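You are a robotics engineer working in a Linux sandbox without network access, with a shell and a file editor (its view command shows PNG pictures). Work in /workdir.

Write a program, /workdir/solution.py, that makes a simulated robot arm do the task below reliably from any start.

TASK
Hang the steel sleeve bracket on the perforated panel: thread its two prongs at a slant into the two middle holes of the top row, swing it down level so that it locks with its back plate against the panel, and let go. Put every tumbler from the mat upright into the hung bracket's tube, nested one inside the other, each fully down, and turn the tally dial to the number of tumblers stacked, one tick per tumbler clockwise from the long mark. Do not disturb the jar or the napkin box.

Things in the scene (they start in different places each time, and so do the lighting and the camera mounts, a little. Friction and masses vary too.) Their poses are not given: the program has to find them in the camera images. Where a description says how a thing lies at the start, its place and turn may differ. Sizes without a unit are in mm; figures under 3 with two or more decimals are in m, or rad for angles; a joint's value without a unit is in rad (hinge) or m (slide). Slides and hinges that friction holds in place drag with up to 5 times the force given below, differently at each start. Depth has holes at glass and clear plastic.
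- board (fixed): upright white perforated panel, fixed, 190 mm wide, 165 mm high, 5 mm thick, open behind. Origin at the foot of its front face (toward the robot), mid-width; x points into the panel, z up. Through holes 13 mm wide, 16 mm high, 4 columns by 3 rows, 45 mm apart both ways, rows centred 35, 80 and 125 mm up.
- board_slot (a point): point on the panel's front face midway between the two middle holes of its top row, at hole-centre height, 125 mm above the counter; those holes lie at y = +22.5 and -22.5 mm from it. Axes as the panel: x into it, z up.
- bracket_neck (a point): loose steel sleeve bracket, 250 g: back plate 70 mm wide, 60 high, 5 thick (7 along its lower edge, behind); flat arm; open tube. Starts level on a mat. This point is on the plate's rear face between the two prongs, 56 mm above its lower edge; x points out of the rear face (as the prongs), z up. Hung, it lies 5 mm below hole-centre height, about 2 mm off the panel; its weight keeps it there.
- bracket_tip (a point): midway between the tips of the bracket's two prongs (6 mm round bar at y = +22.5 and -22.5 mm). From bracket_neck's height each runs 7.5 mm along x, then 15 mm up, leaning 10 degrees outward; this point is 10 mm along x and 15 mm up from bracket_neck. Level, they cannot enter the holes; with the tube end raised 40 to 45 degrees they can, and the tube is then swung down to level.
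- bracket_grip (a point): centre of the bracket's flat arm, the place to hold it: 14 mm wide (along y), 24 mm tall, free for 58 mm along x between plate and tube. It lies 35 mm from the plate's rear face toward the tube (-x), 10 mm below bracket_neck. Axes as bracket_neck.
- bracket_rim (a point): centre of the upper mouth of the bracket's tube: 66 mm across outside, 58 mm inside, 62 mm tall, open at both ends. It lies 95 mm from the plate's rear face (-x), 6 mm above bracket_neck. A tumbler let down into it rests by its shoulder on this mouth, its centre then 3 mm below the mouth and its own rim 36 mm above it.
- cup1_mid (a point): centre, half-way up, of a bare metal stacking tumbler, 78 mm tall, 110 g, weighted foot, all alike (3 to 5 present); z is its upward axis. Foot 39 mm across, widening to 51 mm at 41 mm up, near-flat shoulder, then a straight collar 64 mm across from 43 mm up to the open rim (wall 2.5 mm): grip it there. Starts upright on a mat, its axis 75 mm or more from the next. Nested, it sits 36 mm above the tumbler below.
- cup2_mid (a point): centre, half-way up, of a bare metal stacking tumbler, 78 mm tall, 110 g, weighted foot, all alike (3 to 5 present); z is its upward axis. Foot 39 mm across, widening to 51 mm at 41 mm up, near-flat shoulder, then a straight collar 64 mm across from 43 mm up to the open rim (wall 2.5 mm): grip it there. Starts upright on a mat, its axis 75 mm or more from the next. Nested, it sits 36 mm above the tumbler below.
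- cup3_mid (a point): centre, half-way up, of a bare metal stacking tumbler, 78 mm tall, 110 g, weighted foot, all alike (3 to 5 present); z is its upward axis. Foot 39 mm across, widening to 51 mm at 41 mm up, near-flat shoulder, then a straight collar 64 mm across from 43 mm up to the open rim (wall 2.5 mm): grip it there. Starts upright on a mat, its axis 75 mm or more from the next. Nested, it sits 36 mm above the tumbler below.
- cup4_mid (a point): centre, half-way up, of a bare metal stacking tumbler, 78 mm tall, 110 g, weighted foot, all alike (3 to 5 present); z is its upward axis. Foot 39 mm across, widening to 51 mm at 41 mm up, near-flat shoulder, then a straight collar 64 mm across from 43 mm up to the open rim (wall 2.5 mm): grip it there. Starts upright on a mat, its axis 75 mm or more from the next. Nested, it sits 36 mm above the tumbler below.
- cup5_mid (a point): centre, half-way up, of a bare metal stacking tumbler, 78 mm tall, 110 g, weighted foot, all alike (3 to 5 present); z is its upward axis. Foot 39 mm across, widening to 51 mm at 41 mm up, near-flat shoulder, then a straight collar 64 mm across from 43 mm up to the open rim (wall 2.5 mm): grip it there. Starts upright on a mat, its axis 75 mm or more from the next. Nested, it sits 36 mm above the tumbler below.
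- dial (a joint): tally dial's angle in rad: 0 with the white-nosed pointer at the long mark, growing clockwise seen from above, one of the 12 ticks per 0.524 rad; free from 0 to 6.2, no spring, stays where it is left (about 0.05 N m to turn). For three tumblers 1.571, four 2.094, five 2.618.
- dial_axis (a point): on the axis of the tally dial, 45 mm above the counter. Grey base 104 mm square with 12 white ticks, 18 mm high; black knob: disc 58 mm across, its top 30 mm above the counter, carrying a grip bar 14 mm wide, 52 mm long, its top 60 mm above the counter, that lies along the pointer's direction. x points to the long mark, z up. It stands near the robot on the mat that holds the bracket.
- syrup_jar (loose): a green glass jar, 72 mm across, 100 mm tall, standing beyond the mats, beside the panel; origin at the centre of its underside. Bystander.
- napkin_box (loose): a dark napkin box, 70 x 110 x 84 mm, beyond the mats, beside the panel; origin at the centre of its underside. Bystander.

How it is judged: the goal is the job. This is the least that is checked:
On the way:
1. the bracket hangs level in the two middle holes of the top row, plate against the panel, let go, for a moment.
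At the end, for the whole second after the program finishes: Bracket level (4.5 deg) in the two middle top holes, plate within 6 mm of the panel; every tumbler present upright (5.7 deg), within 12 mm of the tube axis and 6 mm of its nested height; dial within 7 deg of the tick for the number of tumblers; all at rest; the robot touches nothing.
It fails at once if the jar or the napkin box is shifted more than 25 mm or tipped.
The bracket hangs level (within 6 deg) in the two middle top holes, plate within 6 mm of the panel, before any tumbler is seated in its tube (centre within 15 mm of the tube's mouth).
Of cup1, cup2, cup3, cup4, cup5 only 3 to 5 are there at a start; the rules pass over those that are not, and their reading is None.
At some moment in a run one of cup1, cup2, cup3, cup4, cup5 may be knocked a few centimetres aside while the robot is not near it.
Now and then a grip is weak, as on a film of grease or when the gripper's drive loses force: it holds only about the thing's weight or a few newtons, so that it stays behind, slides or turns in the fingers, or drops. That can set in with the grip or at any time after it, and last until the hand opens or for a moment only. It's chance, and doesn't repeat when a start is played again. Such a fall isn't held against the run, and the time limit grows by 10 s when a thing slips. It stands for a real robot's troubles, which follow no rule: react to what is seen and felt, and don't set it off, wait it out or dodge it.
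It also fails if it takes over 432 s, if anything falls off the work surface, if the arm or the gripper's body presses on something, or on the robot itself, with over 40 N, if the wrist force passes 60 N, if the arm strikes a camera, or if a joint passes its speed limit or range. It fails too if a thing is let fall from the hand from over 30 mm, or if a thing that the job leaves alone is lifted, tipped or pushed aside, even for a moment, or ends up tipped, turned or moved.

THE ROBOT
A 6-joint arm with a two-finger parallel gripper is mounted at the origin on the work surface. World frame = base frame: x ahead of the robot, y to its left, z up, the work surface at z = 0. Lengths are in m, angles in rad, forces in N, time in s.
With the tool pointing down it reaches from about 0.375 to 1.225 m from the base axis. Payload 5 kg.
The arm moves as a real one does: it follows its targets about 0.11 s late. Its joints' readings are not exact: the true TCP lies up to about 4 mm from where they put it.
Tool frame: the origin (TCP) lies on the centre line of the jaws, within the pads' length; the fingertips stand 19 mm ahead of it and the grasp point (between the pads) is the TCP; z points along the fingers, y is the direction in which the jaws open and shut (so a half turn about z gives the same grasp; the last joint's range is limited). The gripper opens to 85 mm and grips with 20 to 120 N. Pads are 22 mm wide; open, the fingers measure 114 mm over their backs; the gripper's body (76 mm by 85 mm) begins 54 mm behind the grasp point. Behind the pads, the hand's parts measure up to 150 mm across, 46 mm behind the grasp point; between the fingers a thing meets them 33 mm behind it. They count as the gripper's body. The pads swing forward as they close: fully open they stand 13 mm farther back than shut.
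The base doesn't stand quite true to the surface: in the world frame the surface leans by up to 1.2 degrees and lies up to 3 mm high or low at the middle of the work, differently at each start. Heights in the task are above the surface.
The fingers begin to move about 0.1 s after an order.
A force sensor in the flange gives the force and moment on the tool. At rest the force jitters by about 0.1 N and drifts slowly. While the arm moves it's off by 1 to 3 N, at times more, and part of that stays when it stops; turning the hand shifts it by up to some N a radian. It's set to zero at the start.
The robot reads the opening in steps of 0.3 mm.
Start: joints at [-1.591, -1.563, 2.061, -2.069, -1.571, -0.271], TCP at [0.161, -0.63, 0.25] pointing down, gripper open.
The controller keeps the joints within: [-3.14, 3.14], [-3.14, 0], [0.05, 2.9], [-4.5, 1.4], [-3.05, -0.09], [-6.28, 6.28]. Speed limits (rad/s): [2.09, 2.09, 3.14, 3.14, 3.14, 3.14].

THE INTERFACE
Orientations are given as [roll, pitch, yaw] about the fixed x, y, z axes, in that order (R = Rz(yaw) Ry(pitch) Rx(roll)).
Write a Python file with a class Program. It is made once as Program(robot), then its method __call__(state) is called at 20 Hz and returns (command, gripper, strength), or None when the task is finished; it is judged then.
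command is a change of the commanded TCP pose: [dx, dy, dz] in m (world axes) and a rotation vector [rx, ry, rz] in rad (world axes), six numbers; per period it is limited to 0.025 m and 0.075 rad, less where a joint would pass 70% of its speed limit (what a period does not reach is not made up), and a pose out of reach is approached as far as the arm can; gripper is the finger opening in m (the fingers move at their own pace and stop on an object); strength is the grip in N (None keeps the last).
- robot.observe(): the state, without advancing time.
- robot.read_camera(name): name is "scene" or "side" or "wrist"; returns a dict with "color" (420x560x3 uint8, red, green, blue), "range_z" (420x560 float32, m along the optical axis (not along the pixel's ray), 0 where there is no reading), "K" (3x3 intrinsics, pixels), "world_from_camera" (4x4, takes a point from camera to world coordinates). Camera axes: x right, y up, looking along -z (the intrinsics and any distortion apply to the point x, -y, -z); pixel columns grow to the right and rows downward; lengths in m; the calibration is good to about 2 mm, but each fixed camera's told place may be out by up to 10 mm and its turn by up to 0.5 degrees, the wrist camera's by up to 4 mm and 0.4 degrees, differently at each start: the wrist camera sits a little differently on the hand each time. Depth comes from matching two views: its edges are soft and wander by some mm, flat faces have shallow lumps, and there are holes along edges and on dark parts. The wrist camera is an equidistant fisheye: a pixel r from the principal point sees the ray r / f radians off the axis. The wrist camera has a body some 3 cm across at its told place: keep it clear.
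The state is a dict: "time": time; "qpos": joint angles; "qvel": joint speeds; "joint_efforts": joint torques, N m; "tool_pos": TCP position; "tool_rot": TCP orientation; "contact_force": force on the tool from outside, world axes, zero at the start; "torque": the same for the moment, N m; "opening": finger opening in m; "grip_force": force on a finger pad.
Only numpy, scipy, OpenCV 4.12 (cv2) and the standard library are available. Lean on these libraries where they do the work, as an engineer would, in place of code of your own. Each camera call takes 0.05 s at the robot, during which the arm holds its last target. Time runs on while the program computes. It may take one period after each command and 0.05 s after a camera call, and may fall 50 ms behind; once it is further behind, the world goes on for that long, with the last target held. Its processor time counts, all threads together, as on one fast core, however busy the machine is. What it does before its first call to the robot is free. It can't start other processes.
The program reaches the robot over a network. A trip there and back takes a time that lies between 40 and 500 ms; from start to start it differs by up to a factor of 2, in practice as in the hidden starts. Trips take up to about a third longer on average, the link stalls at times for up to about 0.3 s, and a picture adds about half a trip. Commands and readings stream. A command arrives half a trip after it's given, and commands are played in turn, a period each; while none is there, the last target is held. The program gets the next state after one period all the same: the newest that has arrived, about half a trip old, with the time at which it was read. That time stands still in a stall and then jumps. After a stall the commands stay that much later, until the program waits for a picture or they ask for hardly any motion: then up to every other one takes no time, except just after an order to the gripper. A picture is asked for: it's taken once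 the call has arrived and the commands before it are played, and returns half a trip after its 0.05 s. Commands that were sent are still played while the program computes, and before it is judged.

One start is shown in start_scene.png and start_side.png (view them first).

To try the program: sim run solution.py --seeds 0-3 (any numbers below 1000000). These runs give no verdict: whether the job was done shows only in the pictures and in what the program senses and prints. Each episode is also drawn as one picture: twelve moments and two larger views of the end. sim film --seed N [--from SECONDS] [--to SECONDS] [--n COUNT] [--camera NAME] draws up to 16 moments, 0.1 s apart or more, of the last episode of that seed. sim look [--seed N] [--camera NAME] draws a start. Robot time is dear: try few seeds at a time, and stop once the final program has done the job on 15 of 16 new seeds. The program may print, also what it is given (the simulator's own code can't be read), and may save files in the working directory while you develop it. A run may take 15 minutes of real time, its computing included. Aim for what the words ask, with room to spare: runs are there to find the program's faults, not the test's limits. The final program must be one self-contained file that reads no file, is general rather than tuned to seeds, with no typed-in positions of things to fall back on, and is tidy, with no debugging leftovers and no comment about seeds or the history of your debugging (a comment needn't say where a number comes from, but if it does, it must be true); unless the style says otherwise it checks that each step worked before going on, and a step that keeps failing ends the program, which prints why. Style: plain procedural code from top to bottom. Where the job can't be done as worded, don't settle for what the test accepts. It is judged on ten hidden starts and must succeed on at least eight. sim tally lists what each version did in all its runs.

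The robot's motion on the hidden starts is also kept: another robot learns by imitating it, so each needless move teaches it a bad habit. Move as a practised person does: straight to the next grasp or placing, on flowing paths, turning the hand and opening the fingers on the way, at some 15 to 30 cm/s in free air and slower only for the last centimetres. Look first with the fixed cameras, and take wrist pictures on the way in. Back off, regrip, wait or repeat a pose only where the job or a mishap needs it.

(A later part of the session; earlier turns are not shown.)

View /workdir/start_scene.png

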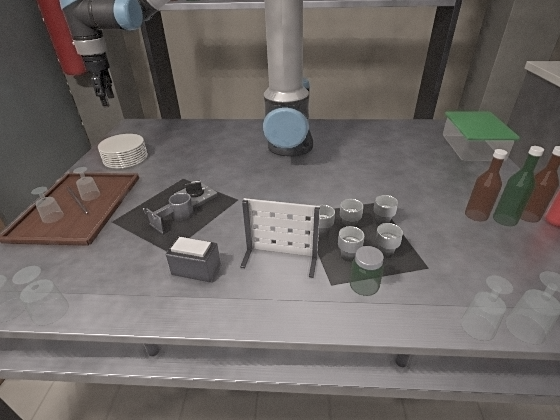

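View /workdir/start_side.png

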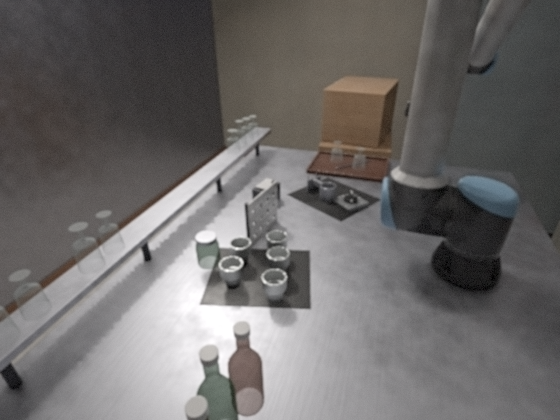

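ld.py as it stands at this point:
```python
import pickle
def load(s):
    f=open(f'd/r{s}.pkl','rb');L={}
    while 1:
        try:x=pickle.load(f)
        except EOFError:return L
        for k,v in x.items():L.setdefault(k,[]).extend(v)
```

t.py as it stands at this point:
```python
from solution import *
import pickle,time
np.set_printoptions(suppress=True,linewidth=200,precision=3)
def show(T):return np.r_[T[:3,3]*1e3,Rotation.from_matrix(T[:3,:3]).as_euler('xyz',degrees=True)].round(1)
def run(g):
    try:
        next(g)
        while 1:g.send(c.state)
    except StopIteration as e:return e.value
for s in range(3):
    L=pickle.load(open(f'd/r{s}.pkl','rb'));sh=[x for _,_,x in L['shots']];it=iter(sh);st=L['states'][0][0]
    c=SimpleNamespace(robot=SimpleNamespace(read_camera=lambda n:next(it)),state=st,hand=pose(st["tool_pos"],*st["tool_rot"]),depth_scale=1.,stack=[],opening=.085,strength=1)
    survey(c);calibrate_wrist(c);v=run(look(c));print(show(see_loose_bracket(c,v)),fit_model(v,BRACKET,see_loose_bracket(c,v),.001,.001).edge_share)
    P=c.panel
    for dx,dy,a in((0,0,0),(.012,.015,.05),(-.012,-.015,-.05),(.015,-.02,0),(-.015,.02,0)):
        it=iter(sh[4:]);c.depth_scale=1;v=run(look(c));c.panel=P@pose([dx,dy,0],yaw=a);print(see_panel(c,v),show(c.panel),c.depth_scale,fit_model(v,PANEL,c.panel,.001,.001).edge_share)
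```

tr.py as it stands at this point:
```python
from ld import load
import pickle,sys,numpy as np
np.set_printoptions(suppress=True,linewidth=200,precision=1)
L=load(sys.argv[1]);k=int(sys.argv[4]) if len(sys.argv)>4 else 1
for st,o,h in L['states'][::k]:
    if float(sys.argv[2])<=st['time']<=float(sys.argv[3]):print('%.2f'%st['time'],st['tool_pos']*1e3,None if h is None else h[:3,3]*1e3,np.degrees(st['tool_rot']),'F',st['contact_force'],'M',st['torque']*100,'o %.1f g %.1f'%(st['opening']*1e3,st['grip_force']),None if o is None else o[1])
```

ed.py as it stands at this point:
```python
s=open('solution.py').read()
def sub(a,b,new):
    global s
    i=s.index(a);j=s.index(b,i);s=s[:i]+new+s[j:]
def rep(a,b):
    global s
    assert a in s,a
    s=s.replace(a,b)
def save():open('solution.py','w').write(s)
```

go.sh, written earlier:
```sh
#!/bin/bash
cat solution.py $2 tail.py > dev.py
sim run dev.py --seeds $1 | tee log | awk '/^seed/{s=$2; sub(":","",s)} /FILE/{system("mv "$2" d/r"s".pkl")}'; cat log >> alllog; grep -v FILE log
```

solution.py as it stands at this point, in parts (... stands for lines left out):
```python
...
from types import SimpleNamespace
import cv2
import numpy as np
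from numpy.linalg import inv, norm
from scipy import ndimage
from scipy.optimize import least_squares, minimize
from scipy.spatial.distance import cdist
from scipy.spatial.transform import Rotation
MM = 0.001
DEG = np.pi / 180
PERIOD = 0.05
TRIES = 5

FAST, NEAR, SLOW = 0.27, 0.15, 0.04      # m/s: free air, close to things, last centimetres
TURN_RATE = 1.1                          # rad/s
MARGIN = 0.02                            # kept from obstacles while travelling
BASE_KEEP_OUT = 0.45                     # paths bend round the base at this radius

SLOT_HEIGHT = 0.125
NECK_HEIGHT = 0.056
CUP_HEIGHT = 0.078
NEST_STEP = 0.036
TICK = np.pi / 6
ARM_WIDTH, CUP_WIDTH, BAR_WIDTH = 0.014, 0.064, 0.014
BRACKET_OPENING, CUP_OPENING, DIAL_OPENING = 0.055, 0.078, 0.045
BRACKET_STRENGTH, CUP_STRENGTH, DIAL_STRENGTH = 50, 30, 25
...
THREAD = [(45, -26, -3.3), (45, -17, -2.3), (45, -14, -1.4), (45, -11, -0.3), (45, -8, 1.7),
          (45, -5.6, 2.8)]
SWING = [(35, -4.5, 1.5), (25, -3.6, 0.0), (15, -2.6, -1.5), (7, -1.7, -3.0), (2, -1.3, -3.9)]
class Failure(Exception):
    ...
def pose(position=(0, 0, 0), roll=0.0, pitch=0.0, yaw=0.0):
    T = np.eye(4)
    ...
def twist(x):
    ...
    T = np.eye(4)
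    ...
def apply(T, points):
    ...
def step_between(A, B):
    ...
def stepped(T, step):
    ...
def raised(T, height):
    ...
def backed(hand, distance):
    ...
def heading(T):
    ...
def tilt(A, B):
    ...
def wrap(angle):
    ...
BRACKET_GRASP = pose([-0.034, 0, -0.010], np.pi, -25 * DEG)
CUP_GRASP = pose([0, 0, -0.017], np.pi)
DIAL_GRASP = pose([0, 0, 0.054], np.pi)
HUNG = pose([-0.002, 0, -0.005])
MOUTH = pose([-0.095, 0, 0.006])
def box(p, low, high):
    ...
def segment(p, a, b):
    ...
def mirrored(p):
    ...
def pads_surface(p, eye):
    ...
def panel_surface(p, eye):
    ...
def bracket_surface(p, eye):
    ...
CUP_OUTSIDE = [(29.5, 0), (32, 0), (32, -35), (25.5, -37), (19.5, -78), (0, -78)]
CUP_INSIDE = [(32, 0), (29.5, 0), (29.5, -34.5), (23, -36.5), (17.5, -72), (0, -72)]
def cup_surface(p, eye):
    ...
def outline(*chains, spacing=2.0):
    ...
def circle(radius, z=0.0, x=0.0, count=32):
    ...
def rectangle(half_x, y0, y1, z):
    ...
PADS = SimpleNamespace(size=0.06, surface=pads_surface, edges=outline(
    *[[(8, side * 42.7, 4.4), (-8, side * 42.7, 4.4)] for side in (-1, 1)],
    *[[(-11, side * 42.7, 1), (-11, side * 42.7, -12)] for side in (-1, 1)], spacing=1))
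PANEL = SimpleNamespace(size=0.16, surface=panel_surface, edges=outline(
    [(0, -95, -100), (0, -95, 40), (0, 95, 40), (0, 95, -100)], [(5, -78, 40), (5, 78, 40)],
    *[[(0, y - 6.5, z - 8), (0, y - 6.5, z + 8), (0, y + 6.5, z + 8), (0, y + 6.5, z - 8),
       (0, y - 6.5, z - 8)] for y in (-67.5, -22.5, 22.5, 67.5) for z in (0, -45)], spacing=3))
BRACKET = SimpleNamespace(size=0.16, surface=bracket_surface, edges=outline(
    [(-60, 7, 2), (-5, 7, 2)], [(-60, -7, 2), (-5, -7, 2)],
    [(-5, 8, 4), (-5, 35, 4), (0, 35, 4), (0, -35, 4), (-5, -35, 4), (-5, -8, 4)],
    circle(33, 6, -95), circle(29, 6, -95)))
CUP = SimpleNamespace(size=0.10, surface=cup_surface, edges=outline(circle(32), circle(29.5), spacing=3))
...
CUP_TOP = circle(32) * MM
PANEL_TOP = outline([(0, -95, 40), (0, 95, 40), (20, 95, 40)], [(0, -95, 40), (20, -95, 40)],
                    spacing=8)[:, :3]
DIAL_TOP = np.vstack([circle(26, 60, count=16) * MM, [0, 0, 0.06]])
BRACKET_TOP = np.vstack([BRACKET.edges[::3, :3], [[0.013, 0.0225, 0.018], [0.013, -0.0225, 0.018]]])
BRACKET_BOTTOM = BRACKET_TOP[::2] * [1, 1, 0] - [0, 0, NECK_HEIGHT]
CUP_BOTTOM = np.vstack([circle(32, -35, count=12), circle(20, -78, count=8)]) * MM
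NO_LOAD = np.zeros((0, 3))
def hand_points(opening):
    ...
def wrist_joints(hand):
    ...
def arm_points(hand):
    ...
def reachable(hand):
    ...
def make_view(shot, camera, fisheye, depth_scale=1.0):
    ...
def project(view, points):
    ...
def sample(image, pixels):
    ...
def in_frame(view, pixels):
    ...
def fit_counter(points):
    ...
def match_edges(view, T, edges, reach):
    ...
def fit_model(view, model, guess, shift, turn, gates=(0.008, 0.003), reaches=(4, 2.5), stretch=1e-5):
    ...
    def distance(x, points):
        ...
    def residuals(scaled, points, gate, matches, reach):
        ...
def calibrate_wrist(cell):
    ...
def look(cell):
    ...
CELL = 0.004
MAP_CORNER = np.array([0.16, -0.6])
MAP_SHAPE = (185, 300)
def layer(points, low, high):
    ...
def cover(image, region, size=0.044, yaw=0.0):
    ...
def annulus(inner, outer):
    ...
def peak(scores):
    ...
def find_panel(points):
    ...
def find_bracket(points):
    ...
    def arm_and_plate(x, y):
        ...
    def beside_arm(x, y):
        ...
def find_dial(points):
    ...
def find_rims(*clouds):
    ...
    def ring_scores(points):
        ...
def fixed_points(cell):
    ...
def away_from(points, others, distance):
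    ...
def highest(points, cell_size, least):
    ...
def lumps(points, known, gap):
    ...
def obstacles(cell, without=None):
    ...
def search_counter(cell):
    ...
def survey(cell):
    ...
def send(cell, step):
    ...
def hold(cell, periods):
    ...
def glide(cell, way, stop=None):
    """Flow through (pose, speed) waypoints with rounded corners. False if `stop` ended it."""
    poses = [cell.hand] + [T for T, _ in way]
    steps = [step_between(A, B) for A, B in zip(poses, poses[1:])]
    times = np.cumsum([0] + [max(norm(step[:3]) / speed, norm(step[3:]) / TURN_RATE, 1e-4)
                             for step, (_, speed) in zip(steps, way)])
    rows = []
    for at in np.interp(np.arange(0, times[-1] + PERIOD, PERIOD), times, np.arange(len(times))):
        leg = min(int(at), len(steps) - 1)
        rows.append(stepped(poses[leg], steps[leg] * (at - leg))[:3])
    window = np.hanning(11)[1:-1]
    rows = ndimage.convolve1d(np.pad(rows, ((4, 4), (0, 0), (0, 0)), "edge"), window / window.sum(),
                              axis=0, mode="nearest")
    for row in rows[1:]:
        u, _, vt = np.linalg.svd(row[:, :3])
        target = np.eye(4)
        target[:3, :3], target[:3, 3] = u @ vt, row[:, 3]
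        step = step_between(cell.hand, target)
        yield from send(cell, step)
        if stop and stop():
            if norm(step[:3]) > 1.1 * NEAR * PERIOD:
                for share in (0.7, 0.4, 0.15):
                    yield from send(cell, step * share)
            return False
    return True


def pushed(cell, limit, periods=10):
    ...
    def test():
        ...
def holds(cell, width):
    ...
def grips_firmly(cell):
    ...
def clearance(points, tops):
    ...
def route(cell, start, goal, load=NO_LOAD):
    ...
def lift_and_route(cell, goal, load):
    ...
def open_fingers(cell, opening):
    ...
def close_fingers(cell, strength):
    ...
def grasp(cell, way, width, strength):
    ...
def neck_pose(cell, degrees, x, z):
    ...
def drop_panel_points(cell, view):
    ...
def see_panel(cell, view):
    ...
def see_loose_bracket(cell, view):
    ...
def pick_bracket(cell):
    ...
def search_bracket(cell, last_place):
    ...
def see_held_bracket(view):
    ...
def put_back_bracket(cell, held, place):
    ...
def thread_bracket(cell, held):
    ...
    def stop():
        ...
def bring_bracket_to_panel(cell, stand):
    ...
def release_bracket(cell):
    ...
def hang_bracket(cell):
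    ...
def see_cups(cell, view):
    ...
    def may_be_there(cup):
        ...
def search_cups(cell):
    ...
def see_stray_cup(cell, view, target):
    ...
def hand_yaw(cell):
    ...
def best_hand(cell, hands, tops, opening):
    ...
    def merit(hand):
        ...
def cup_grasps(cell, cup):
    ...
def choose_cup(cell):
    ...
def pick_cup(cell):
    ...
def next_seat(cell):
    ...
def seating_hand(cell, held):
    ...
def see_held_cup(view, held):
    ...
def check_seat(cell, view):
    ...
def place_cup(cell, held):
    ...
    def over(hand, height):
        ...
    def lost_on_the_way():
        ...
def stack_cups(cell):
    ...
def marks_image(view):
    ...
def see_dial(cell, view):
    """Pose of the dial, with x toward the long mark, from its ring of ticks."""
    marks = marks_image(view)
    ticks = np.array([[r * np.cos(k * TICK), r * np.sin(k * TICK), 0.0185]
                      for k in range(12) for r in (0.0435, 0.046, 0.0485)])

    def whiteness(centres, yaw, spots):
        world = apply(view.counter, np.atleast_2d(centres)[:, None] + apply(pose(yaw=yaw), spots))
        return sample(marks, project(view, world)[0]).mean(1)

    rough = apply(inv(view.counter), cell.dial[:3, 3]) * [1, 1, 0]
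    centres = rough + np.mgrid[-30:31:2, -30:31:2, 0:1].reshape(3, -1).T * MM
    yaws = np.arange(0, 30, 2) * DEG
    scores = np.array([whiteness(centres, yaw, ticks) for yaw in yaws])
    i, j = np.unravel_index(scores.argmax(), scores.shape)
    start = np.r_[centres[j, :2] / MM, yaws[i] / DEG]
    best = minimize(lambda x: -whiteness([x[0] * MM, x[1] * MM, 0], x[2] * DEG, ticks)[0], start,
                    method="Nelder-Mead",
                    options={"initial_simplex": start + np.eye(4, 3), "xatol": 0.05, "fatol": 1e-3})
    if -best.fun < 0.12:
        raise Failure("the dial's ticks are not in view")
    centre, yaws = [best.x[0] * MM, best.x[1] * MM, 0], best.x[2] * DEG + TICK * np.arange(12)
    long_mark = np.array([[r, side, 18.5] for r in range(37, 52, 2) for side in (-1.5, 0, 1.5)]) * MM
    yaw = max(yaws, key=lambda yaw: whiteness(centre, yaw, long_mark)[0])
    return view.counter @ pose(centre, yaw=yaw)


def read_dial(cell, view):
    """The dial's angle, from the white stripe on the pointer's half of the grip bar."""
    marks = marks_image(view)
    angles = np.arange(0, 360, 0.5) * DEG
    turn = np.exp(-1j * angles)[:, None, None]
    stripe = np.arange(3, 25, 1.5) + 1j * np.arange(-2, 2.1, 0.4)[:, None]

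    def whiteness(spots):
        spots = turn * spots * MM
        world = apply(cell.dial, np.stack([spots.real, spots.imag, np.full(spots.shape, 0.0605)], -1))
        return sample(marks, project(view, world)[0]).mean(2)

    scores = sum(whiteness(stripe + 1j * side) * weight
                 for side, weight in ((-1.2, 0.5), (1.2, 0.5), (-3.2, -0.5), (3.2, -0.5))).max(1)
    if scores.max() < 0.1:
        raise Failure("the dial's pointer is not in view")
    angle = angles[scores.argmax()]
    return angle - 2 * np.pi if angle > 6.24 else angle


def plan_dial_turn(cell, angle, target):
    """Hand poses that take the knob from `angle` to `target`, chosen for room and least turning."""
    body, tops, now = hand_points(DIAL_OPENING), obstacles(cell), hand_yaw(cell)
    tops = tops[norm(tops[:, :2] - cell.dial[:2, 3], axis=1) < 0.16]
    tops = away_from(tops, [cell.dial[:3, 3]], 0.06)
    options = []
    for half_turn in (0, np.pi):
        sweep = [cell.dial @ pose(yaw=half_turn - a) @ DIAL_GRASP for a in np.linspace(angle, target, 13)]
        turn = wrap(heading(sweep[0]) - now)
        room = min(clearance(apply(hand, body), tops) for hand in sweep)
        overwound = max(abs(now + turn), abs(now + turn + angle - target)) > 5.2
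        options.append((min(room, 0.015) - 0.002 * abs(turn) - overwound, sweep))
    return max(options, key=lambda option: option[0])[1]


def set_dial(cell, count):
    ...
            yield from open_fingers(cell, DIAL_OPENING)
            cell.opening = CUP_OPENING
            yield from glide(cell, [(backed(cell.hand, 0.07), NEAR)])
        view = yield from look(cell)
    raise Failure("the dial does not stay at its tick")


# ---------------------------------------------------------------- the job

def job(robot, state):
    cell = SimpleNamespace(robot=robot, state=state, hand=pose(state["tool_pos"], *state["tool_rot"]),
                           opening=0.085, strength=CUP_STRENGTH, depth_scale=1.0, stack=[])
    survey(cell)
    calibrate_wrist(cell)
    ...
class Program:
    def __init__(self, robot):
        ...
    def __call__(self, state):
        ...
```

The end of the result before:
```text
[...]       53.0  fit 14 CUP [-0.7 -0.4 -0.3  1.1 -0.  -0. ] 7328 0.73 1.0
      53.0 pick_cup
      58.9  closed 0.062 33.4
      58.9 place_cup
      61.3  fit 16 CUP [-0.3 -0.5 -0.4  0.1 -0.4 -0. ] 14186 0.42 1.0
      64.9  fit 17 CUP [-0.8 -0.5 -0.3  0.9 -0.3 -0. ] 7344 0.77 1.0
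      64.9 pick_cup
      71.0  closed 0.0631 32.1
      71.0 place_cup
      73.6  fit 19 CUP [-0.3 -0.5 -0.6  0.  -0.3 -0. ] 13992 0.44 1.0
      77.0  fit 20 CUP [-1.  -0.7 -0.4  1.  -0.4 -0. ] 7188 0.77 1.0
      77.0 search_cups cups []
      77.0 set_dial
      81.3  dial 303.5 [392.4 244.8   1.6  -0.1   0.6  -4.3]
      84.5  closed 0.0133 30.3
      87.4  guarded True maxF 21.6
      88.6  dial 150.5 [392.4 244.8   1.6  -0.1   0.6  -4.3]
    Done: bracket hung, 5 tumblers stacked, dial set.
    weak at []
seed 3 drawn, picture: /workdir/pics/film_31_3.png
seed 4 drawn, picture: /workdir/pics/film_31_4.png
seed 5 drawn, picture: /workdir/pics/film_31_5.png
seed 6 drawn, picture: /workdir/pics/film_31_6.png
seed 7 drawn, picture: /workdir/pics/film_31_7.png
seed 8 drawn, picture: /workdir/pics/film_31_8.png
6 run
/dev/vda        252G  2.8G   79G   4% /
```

```bash
cd /workdir; cat > t.py <<'E'
from solution import *
from ld import load
np.set_printoptions(suppress=True,linewidth=200,precision=2)
def show(T):return np.r_[T[:3,3]*1e3,Rotation.from_matrix(T[:3,:3]).as_euler('xyz',degrees=True)].round(1)
def run(g):
    try:
        next(g)
        while 1:g.send(c.state)
    except StopIteration as e:return e.value
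for s in range(3,9):
    L=load(s);sh=[x for _,_,x in L['shots']];it=iter(sh);st=L['states'][0][0]
    c=SimpleNamespace(robot=SimpleNamespace(read_camera=lambda n:next(it)),state=st,hand=pose(st["tool_pos"],*st["tool_rot"]),depth_scale=1.,stack=[],opening=.085,strength=1)
    survey(c);calibrate_wrist(c)
    k=[f[0] for f in L['fits'] if f[1]=='PANEL'][0];it=iter(sh[k:]);see_panel(c,run(look(c)))
    it=iter(sh[-4:]);v1=run(look(c));D1=see_dial(c,v1);v2=run(look(c));D2=see_dial(c,v2)
    R1,R2=v1.hand[:2,:2],v2.hand[:2,:2]
    ax=lambda D:apply(D,[0,0,.05])[:2]
    e=np.linalg.solve(R1-R2,ax(D1)-ax(D2))
    print(s,show(D1),show(D2),'tool err',e*1e3,'dyaw',round(wrap(heading(v2.hand)-heading(v1.hand))/DEG),'tilt',round(tilt(D1,D2)/DEG,2), 'axis in hand2',apply(inv(v2.hand),apply(D2,[0,0,.05]))*1e3)
E
python3 t.py; python3 tr.py 4 58 63 4
```

```text
3 [425.  267.1  -4.3   0.8  -0.3 -21.6] [ 424.8  266.8   -4.1    0.3    0.7 -111.8] tool err [-0.26 -1.03] dyaw 14 tilt 0.1 axis in hand2 [-0.43 -0.03 73.46]
4 [ 386.4 -171.8    6.     0.6    0.6    9.1] [ 386.2 -173.     6.     0.2    0.8    9. ] tool err [-0.38 -0.3 ] dyaw 126 tilt 0.42 axis in hand2 [-0.76 -0.22 73.63]
5 [412.7 211.8   3.9   0.7   1.  -41.1] [412.5 212.    4.    0.7   1.1 -41.1] tool err [ 0.2  -0.05] dyaw 57 tilt 0.03 axis in hand2 [-0.04 -0.26 73.74]
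6 [418.4 195.4   6.2   0.5   1.2  -5.1] [418.2 194.8   6.5   0.1   1.4  -5.2] tool err [-0.16 -0.11] dyaw 104 tilt 0.4 axis in hand2 [-0.34 -0.18 73.32]
7 [376.6 279.7   3.9   1.1  -0.1   9.5] [377.4 278.9   4.2   0.8  -0.3   9.5] tool err [-0.49 -0.01] dyaw 107 tilt 0.31 axis in hand2 [-0.68  0.3  73.48]
8 [392.4 244.8   1.6  -0.1   0.6  -4.3] [392.2 245.5   1.6   0.1   0.7  -4.2] tool err [-0.08  0.24] dyaw 140 tilt 0.23 axis in hand2 [ 0.19  0.51 73.72]
58.23 [ 387.  -172.2   60.2] [ 387.1 -172.3   60. ] [179.2   0.4 -94. ] F [-0.7  1.3  0. ] M [ 3.2  0.6 -0. ] o 44.9 g 0.0 0.0
58.42 [ 387.  -172.3   60. ] [ 387.1 -172.3   60. ] [179.3   0.4 -94. ] F [-0.9  0.9 -0.1] M [ 3.   0.3 -0.2] o 20.4 g 0.0 0.0
58.62 [ 387.4 -172.4   60.1] [ 387.1 -172.3   60. ] [179.3   0.4 -93.9] F [ 6.6  2.  -2. ] M [  31.9 -190.6   11.4] o 13.3 g 31.0 0.0
58.76 [ 387.4 -172.4   60.1] [ 387.1 -172.3   60. ] [179.3   0.4 -93.9] F [ 6.7  2.2 -2. ] M [  31.3 -189.2   11.2] o 13.3 g 31.0 0.0
58.94 [ 387.4 -172.4   60.1] [ 387.1 -172.3   60. ] [179.3   0.4 -93.9] F [ 7.   2.7 -1.7] M [  30.2 -188.7   10.6] o 13.3 g 31.0 0.0
59.20 [ 387.4 -172.3   60.1] [ 387.1 -172.3   60. ] [179.3   0.4 -93.9] F [ 6.5  2.3 -2.1] M [  29.5 -187.3   11. ] o 13.3 g 31.0 0.0
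59.42 [ 387.4 -172.4   60.1] [ 387.1 -172.3   60. ] [179.3   0.4 -93.3] F [ 6.   2.2 -2.5] M [  25.7 -183.9  -17.6] o 13.3 g 30.7 0.0
59.64 [ 387.3 -172.4   60.1] [ 387.1 -172.3   60. ] [179.4   0.5 -86.7] F [6.  3.9 0.6] M [  30.4 -119.5  -19.7] o 13.3 g 31.1 0.0
59.83 [ 387.2 -172.4   60.1] [ 387.1 -172.3   60. ] [179.5   0.6 -75.3] F [ 1.6 -0.   3.4] M [ 24.6 -22.3 -18.8] o 13.3 g 31.5 0.0
60.03 [ 387.1 -172.5   60.1] [ 387.1 -172.3   60. ] [179.6   0.7 -62.7] F [-0.2 -1.   4.6] M [ -3.7  70.3 -18.5] o 13.3 g 31.8 0.0
60.22 [ 387.  -172.5   60.1] [ 387.1 -172.3   60. ] [179.7   0.8 -51.2] F [-2.9 -2.2  6.2] M [-48.5 141.1 -17.1] o 13.3 g 31.9 0.0
60.39 [ 387.  -172.6   60.1] [ 387.1 -172.3   60. ] [179.9   0.8 -40.1] F [-2.4 -5.   4.8] M [-104.7  188.9  -15.5] o 13.3 g 31.8 0.0
60.59 [ 386.9 -172.7   60.1] [ 387.1 -172.3   60. ] [-180.     0.9  -27.5] F [-4.3 -7.7  3.9] M [-181.3  222.8  -14.2] o 13.3 g 31.6 0.0
60.83 [ 386.9 -172.9   60.1] [ 387.1 -172.3   60. ] [-179.8    0.8  -12.8] F [-2.3 -9.8  0.9] M [-282.6  230.6  -13.2] o 13.3 g 31.2 0.0
61.02 [ 386.9 -173.    60.1] [ 387.1 -172.3   60. ] [-179.6    0.8   -0.2] F [ -0.3 -13.5  -2. ] M [-373.7  209.6   -9.3] o 13.3 g 30.7 0.0
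61.22 [ 386.9 -173.1   60.2] [ 387.1 -172.3   60. ] [-179.5    0.7   11.8] F [  1.1 -15.4  -3.9] M [-439.3  184.6   -7.4] o 13.3 g 30.4 0.0
61.34 [ 386.9 -173.2   60.2] [ 387.1 -172.3   60. ] [-179.4    0.6   19.7] F [  1.9 -17.4  -8.6] M [-496.1  144.8   -5.8] o 13.3 g 29.9 0.0
61.63 [ 387.  -173.3   60.2] [ 387.1 -172.3   60. ] [-179.3    0.4   38.1] F [  7.8 -18.8 -12.5] M [-564.2   19.5   -3.4] o 13.3 g 29.1 0.0
61.83 [ 387.1 -173.4   60.3] [ 387.1 -172.3   60. ] [-179.2    0.2   50.2] F [ 10.3 -20.  -17.6] M [-624.9  -42.6   -2. ] o 13.3 g 28.7 0.0
61.91 [ 387.1 -173.4   60.3] [ 387.1 -172.3   60. ] [-179.2    0.1   55.4] F [ 12.  -19.7 -18.4] M [-631.2  -74.9   -1.6] o 13.3 g 28.5 0.0
62.14 [ 387.2 -173.4   60.3] [ 387.1 -172.3   60. ] [-179.2   -0.1   70.1] F [ 15.5 -18.9 -22.2] M [-635.8 -173.1    0.1] o 13.3 g 28.1 0.045
62.42 [ 387.4 -173.4   60.3] [ 387.1 -172.3   62.4] [-179.3   -0.3   87.4] F [ 18.  -18.2 -25.3] M [-640.3 -275.1    0.5] o 13.3 g 27.6 0.078
62.63 [ 387.5 -173.4   60.3] [ 387.3 -172.5   82.6] [-179.4   -0.4   97.1] F [ 20.2 -16.8 -26.2] M [-627.9 -323.3    0.3] o 13.3 g 27.3 0.078
62.80 [ 387.5 -173.3   60.3] [ 387.7 -172.7  111.9] [-179.4   -0.5   98.8] F [9.  5.3 0.8] M [ 11.6 -32.5  11.6] o 15.0 g 0.0 0.078
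62.98 [ 387.  -172.3   59.9] [ 387.9 -172.9  128.6] [-179.4   -0.6   99. ] F [9.  4.9 0.2] M [ 13.9 -29.1  11.5] o 41.6 g 0.0 0.078
```

```bash
cd /workdir; python3 - <<'E'
from ed import *
rep('''    window = np.hanning(11)[1:-1]
    rows = ndimage.convolve1d(np.pad(rows, ((4, 4), (0, 0), (0, 0)), "edge"), window / window.sum(),
                              axis=0, mode="nearest")
''','''    rows = ndimage.convolve1d(np.pad(rows, ((4, 4), (0, 0), (0, 0)), "edge"), EASING, axis=0, mode="nearest")
''')
rep("MARGIN = 0.02 ","EASING = np.hanning(11)[1:-1] / 5        # filter that rounds starts, stops and corners\nMARGIN = 0.02 ")
sub("def plan_dial_turn(","# ---------------------------------------------------------------- the job",'''def plan_knob_grasp(cell, angle, target):
    """Which way round to grasp the bar, so that the whole turn has room and little is turned first."""
    body, now = hand_points(DIAL_OPENING), hand_yaw(cell)
    tops = away_from(obstacles(cell), [cell.dial[:3, 3]], 0.06)
    options = []
    for half_turn in (0, np.pi):
        sweep = [cell.dial @ pose(yaw=half_turn - a) @ DIAL_GRASP for a in np.linspace(angle, target, 13)]
        turn = wrap(heading(sweep[0]) - now)
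        room = min(clearance(apply(hand, body), tops) for hand in sweep)
        overwound = max(abs(now + turn), abs(now + turn + angle - target)) > 5.2
        options.append((min(room, 0.015) - 0.002 * abs(turn) - overwound, sweep[0]))
    return max(options, key=lambda option: option[0])[1]


def turn_knob(cell, angle):
    """Turn the grasped knob clockwise; the hand's target gives way to where the knob pulls it."""
    periods, jammed = int(abs(angle) / (TURN_RATE * PERIOD)) + 1, pushed(cell, 35, periods=200)
    for turn in np.convolve(np.full(periods, -angle / periods), EASING):
        give = np.clip(0.4 * (cell.state["tool_pos"] - cell.hand[:3, 3]), -0.3 * MM, 0.3 * MM)
        yield from send(cell, np.r_[give, cell.dial[:3, 2] * turn])
        if jammed():
            return


def set_dial(cell, count):
    target = count * TICK
    yaw = np.clip(hand_yaw(cell), -1.5, 1.5)
    over_dial = cell.dial @ pose(yaw=yaw - heading(cell.dial)) @ DIAL_GRASP @ pose([-0.04, 0, -0.08])
    yield from glide(cell, route(cell, cell.hand, over_dial))
    view = yield from look(cell)
    cell.dial = see_dial(cell, view)
    for _ in range(TRIES):
        angle = read_dial(cell, view)
        if abs(angle - target) < 3.5 * DEG:
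            return
        cell.opening = DIAL_OPENING
        hand = plan_knob_grasp(cell, angle, target)
        way = route(cell, cell.hand, backed(hand, 0.05)) + [(backed(hand, 0.012), NEAR), (hand, 1.5 * SLOW)]
        if (yield from grasp(cell, way, BAR_WIDTH, DIAL_STRENGTH)):
            yield from turn_knob(cell, target - angle)
            yield from open_fingers(cell, CUP_OPENING)
            yield from glide(cell, [(backed(cell.hand, 0.07), NEAR)])
        view = yield from look(cell)
    raise Failure("the dial does not stay at its tick")


''')
rep('''    yaw = max(yaws, key=lambda yaw: whiteness(centre, yaw, long_mark)[0])
    return view.counter @ pose(centre, yaw=yaw)''','''    lengths = np.array([whiteness(centre, yaw, long_mark)[0] for yaw in yaws])
    if lengths.max() < 1.3 * np.sort(lengths)[-2]:
        raise Failure("the dial's long mark does not stand out")
    return view.counter @ pose(centre, yaw=yaws[lengths.argmax()])''')
save()
E
cat > inj.py <<'E'

# ======== injected drop (development only)
_inj={'n':None,'left':0}
def _arm(name,delay):
    f=globals()[name];cnt=[0]
    def g(*a,**k):
        cnt[0]+=1
        if cnt[0]==1:_inj['n']=delay
        return (yield from f(*a,**k))
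    globals()[name]=g
_send=send
def send(cell,step):
    if _inj['n'] is not None:
        _inj['n']-=1
        if _inj['n']==0:_inj['left']=4;print('INJECT',cell.hand[:3,3])
    if _inj['left']>0:
        _inj['left']-=1;o=cell.opening;cell.opening=cell.state['opening']+0.004 if _inj['left']==3 else _inj['o'];_inj['o']=cell.opening
        yield from _send(cell,step);cell.opening=o
    else:yield from _send(cell,step)
_arm('place_cup',16)
E
cat > t.py <<'E'
from solution import *
import solution as S
from ld import load
src=open('solution.py').read().replace("    if lengths.max() <","    print(np.sort(lengths)[-3:].round(2),round(-best.fun,2))\n    if lengths.max() <").replace("    if scores.max() < 0.1:","    print(scores.max().round(2),scores[abs(wrap(angles-angles[scores.argmax()]))>0.5].max().round(2))\n    if scores.max() < 0.1:");exec(src)
def run(g):
    try:
        next(g)
        while 1:g.send(c.state)
    except StopIteration as e:return e.value
for s in range(0,9):
    L=load(s);sh=[x for _,_,x in L['shots']];it=iter(sh);st=L['states'][0][0]
    c=SimpleNamespace(robot=SimpleNamespace(read_camera=lambda n:next(it)),state=st,hand=pose(st["tool_pos"],*st["tool_rot"]),depth_scale=1.,stack=[],opening=.085,strength=1)
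    survey(c);calibrate_wrist(c)
    it=iter(sh[-4:]);v1=run(look(c));c.dial=see_dial(c,v1);read_dial(c,v1);read_dial(c,run(look(c)))
E
python3 t.py | paste - - -; ./go.sh 9-10 inj.py
```

```text
[0.15 0.22 0.32] 0.3	0.13 0.06	0.28 0.08
[0.14 0.15 0.33] 0.3	0.25 0.08	0.26 0.08
[0.2  0.21 0.33] 0.32	0.24 0.07	0.25 0.07
[0.17 0.23 0.24] 0.28		
seed 9: ran (26.35 s, 1.3 s of it while the program computed)
  peaks (forces smoothed over 0.04 s; joint_speed as a share of its limit): {'wrist_N': 6.13, 'joint_speed': 0.49}
  printed:
       0.0  fit 2 PADS [ 0.5  1.4 -0.4  0.   0.   0. ] 1874 1.0 1.001
       0.0 pick_bracket
       4.8  fit 3 BRACKET [ 1.6 -7.6 -0.8 -0.  -0.  -5. ] 3289 0.88 1.0
       8.1  closed 0.0133 49.8
      10.0  fit 4 PANEL [ 0.1 -0.1 -0.3  0.1  0.  -0.1] 34764 0.94 1.0008
      10.0  fit 4 BRACKET [-0.6 -0.3 -1.1 -0.  -0.2  0.1] 3787 0.3 1.0
      10.8 thread_bracket
      15.9  fit 5 BRACKET [-0.3 -0.1  0.5 -0.5 -0.1 -0.5] 3928 0.65 1.0
      15.9 pick_cup
      20.7  closed 0.0626 33.1
      20.7 place_cup
    INJECT [0.54 0.17 0.17]
      22.1  fit 7 CUP [ 0.3 -0.2  0.1 -1.4  0.4 -0. ] 0 0.17 1.0
      22.1  fit 7 CUP [ 0.4 -0.7  2.1  0.8 -0.2 -0. ] 0 0.15 1.0
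      22.1  fit 7 CUP [ 0.7  0.1 -2.6 -2.3 -0.   0. ] 0 0.14 1.0
      22.1  fit 7 CUP [-0.1  0.4 -0.7 -1.2  0.7 -0. ] 0 0.16 1.0
      22.1  fit 7 CUP [-0.3  0.3  3.5  0.1  0.2  0. ] 0 0.19 1.0
      22.1  fit 7 CUP [-7.1  5.6 11.6  3.5 -1.  -0. ] 889 0.05 1.0
      22.1  fit 7 CUP [ 0.9 -1.2  2.6  1.5  0.7  0. ] 0 0.16 1.0
    Stopped: a tumbler is held in a way that cannot be made out.
    weak at []
seed 10: ran (90.78 s, 2.7 s of it while the program computed)
  peaks (forces smoothed over 0.04 s; joint_speed as a share of its limit): {'wrist_N': 16.73, 'joint_speed': 0.45}
  printed:
       0.0  fit 2 PADS [-1.8 -2.6  2.1  0.   0.  -0. ] 1578 1.0 0.9992
       0.0 pick_bracket
       6.5  fit 3 BRACKET [-0.1 -1.1 -0.6 -0.  -0.  -0.6] 2648 0.79 1.0
      10.0  closed 0.0133 50.9
      11.5  fit 4 PANEL [ 0.  -0.2  0.   0.1 -0.   0. ] 28325 0.9 1.0005
      11.5  fit 4 BRACKET [ 1.2 -0.3  0.3 -0.  -0.1  0.2] 3904 0.29 1.0
      12.5 thread_bracket
      17.7  fit 5 BRACKET [-0.7  1.6  0.4 -0.2 -0.3  0.2] 3869 0.71 1.0
      17.7 pick_cup
      22.5  closed 0.0628 32.6
      22.5 place_cup
    INJECT [ 0.53 -0.05  0.16]
      24.1  fit 7 CUP [-0.7  1.  -1.6  0.5  0.4  0. ] 0 0.05 1.0
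      24.1  fit 7 CUP [-0.4 -0.1  1.9 -0.5 -0.6  0. ] 0 0.07 1.0
      24.1  fit 7 CUP [-0.1  0.6 -0.2 -2.4  1.4 -0. ] 0 0.08 1.0
      24.1  fit 7 CUP [-0.1  0.1 -1.5 -1.   0.4 -0. ] 0 0.07 1.0
      24.1  fit 7 CUP [ 1.4  0.6 -0.   0.2 -0.1 -0. ] 0 0.11 1.0
      24.1  fit 7 CUP [-8.3  3.8 12.2  2.9  1.7  0. ] 942 0.11 1.0
      24.1  fit 7 CUP [ 0.  -0.8  0.2  0.6 -0.6 -0. ] 0 0.08 1.0
      25.8 search_cups cups [array([ 576.9, -189.7,   78. ,    1.1,    1. ,    0. ]), array([ 502.5, -287.7,   77.4,    1.1,    1. ,   -0. ]), array([ 452.8, -141.2,   81.3,    1.1,    1. ,   -0. ])]
      25.8 pick_cup
      32.3  closed 0.0642 31.7
      32.3 place_cup
      34.0  fit 12 CUP [ 0.6 -0.  -1.1 -0.4 -0.1  0. ] 13634 0.39 1.0
      37.3  fit 13 CUP [-0.5  0.6  0.8  0.1 -0.8 -0. ] 7185 0.86 1.0
      37.3 pick_cup
      42.1  closed 0.0642 31.9
      42.1 place_cup
      43.6  fit 15 CUP [1.  0.8 0.3 0.2 0.3 0. ] 0 0.1 1.0
      43.6  fit 15 CUP [ 1.6 -0.3  1.8  1.6 -1.  -0. ] 0 0.04 1.0
      43.6  fit 15 CUP [-0.4 -0.1  0.2 -0.2 -0.2  0. ] 0 0.09 1.0
      43.6  fit 15 CUP [ 0.7  0.6  1.1 -0.8  0.3 -0. ] 0 0.12 1.0
      43.6  fit 15 CUP [ 0.1 -0.3  1.3  0.5 -0.5 -0. ] 0 0.07 1.0
      43.6  fit 15 CUP [-5.8  7.  12.3  3.3  2.5  0.1] 842 0.14 1.0
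      43.6  fit 15 CUP [ 0.9  0.4  1.   0.8 -1.8 -0. ] 0 0.07 1.0
      45.3 search_cups cups [array([ 577. , -189.9,   77.6,    0.8,    0.9,   -0. ]), array([ 503. , -287.8,   77.6,    1.1,    0.8,    0. ])]
      45.3 pick_cup
      51.9  closed 0.0639 32.6
      51.9 place_cup
      53.2  guarded False maxF 8.1
      53.5 search_cups cups [array([ 503.4, -287.5,   78.3,    1. ,    0.8,   -0. ]), array([ 577.7, -181. ,   79.1,    0.7,    0.8,   -0. ])]
      53.5 pick_cup
      59.1  closed 0.062 34.0
      59.1 place_cup
      61.0  fit 23 CUP [ 0.1 -0.6 -0.5  0.2 -0.3 -0. ] 13646 0.45 1.0
      64.2  fit 24 CUP [-0.3  0.5 -0.4 -0.4 -0.3  0. ] 7037 0.79 1.0
      64.2 pick_cup
      69.7  closed 0.0642 32.2
      69.7 place_cup
      72.0  fit 26 CUP [ 0.2 -0.6 -0.7  0.  -0.2 -0. ] 13656 0.45 1.0
      75.3  fit 27 CUP [-0.4  0.5 -0.3 -0.4 -0.2  0. ] 7052 0.75 1.0
      75.3 search_cups cups []
      75.3 set_dial
      79.2  dial 270.5 [401.9 228.7   6.1   0.7   0.8   5.4]
      82.4  closed 0.0133 30.9
      87.0  dial 92.0 [401.9 228.7   6.1   0.7   0.8   5.4]
    Done: bracket hung, 3 tumblers stacked, dial set.
    weak at [42.4, 52.2]
seed 9 drawn, picture: /workdir/pics/film_33_9.png
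seed 10 drawn, picture: /workdir/pics/film_33_10.png
2 run
Traceback (most recent call last):
  File "/workdir/t.py", line 14, in <module>
    it=iter(sh[-4:]);v1=run(look(c));c.dial=see_dial(c,v1);read_dial(c,v1);read_dial(c,run(look(c)))
                                            ~~~~~~~~^^^^^^
  File "<string>", line 1123, in see_dial
Failure: the dial's long mark does not stand out
```

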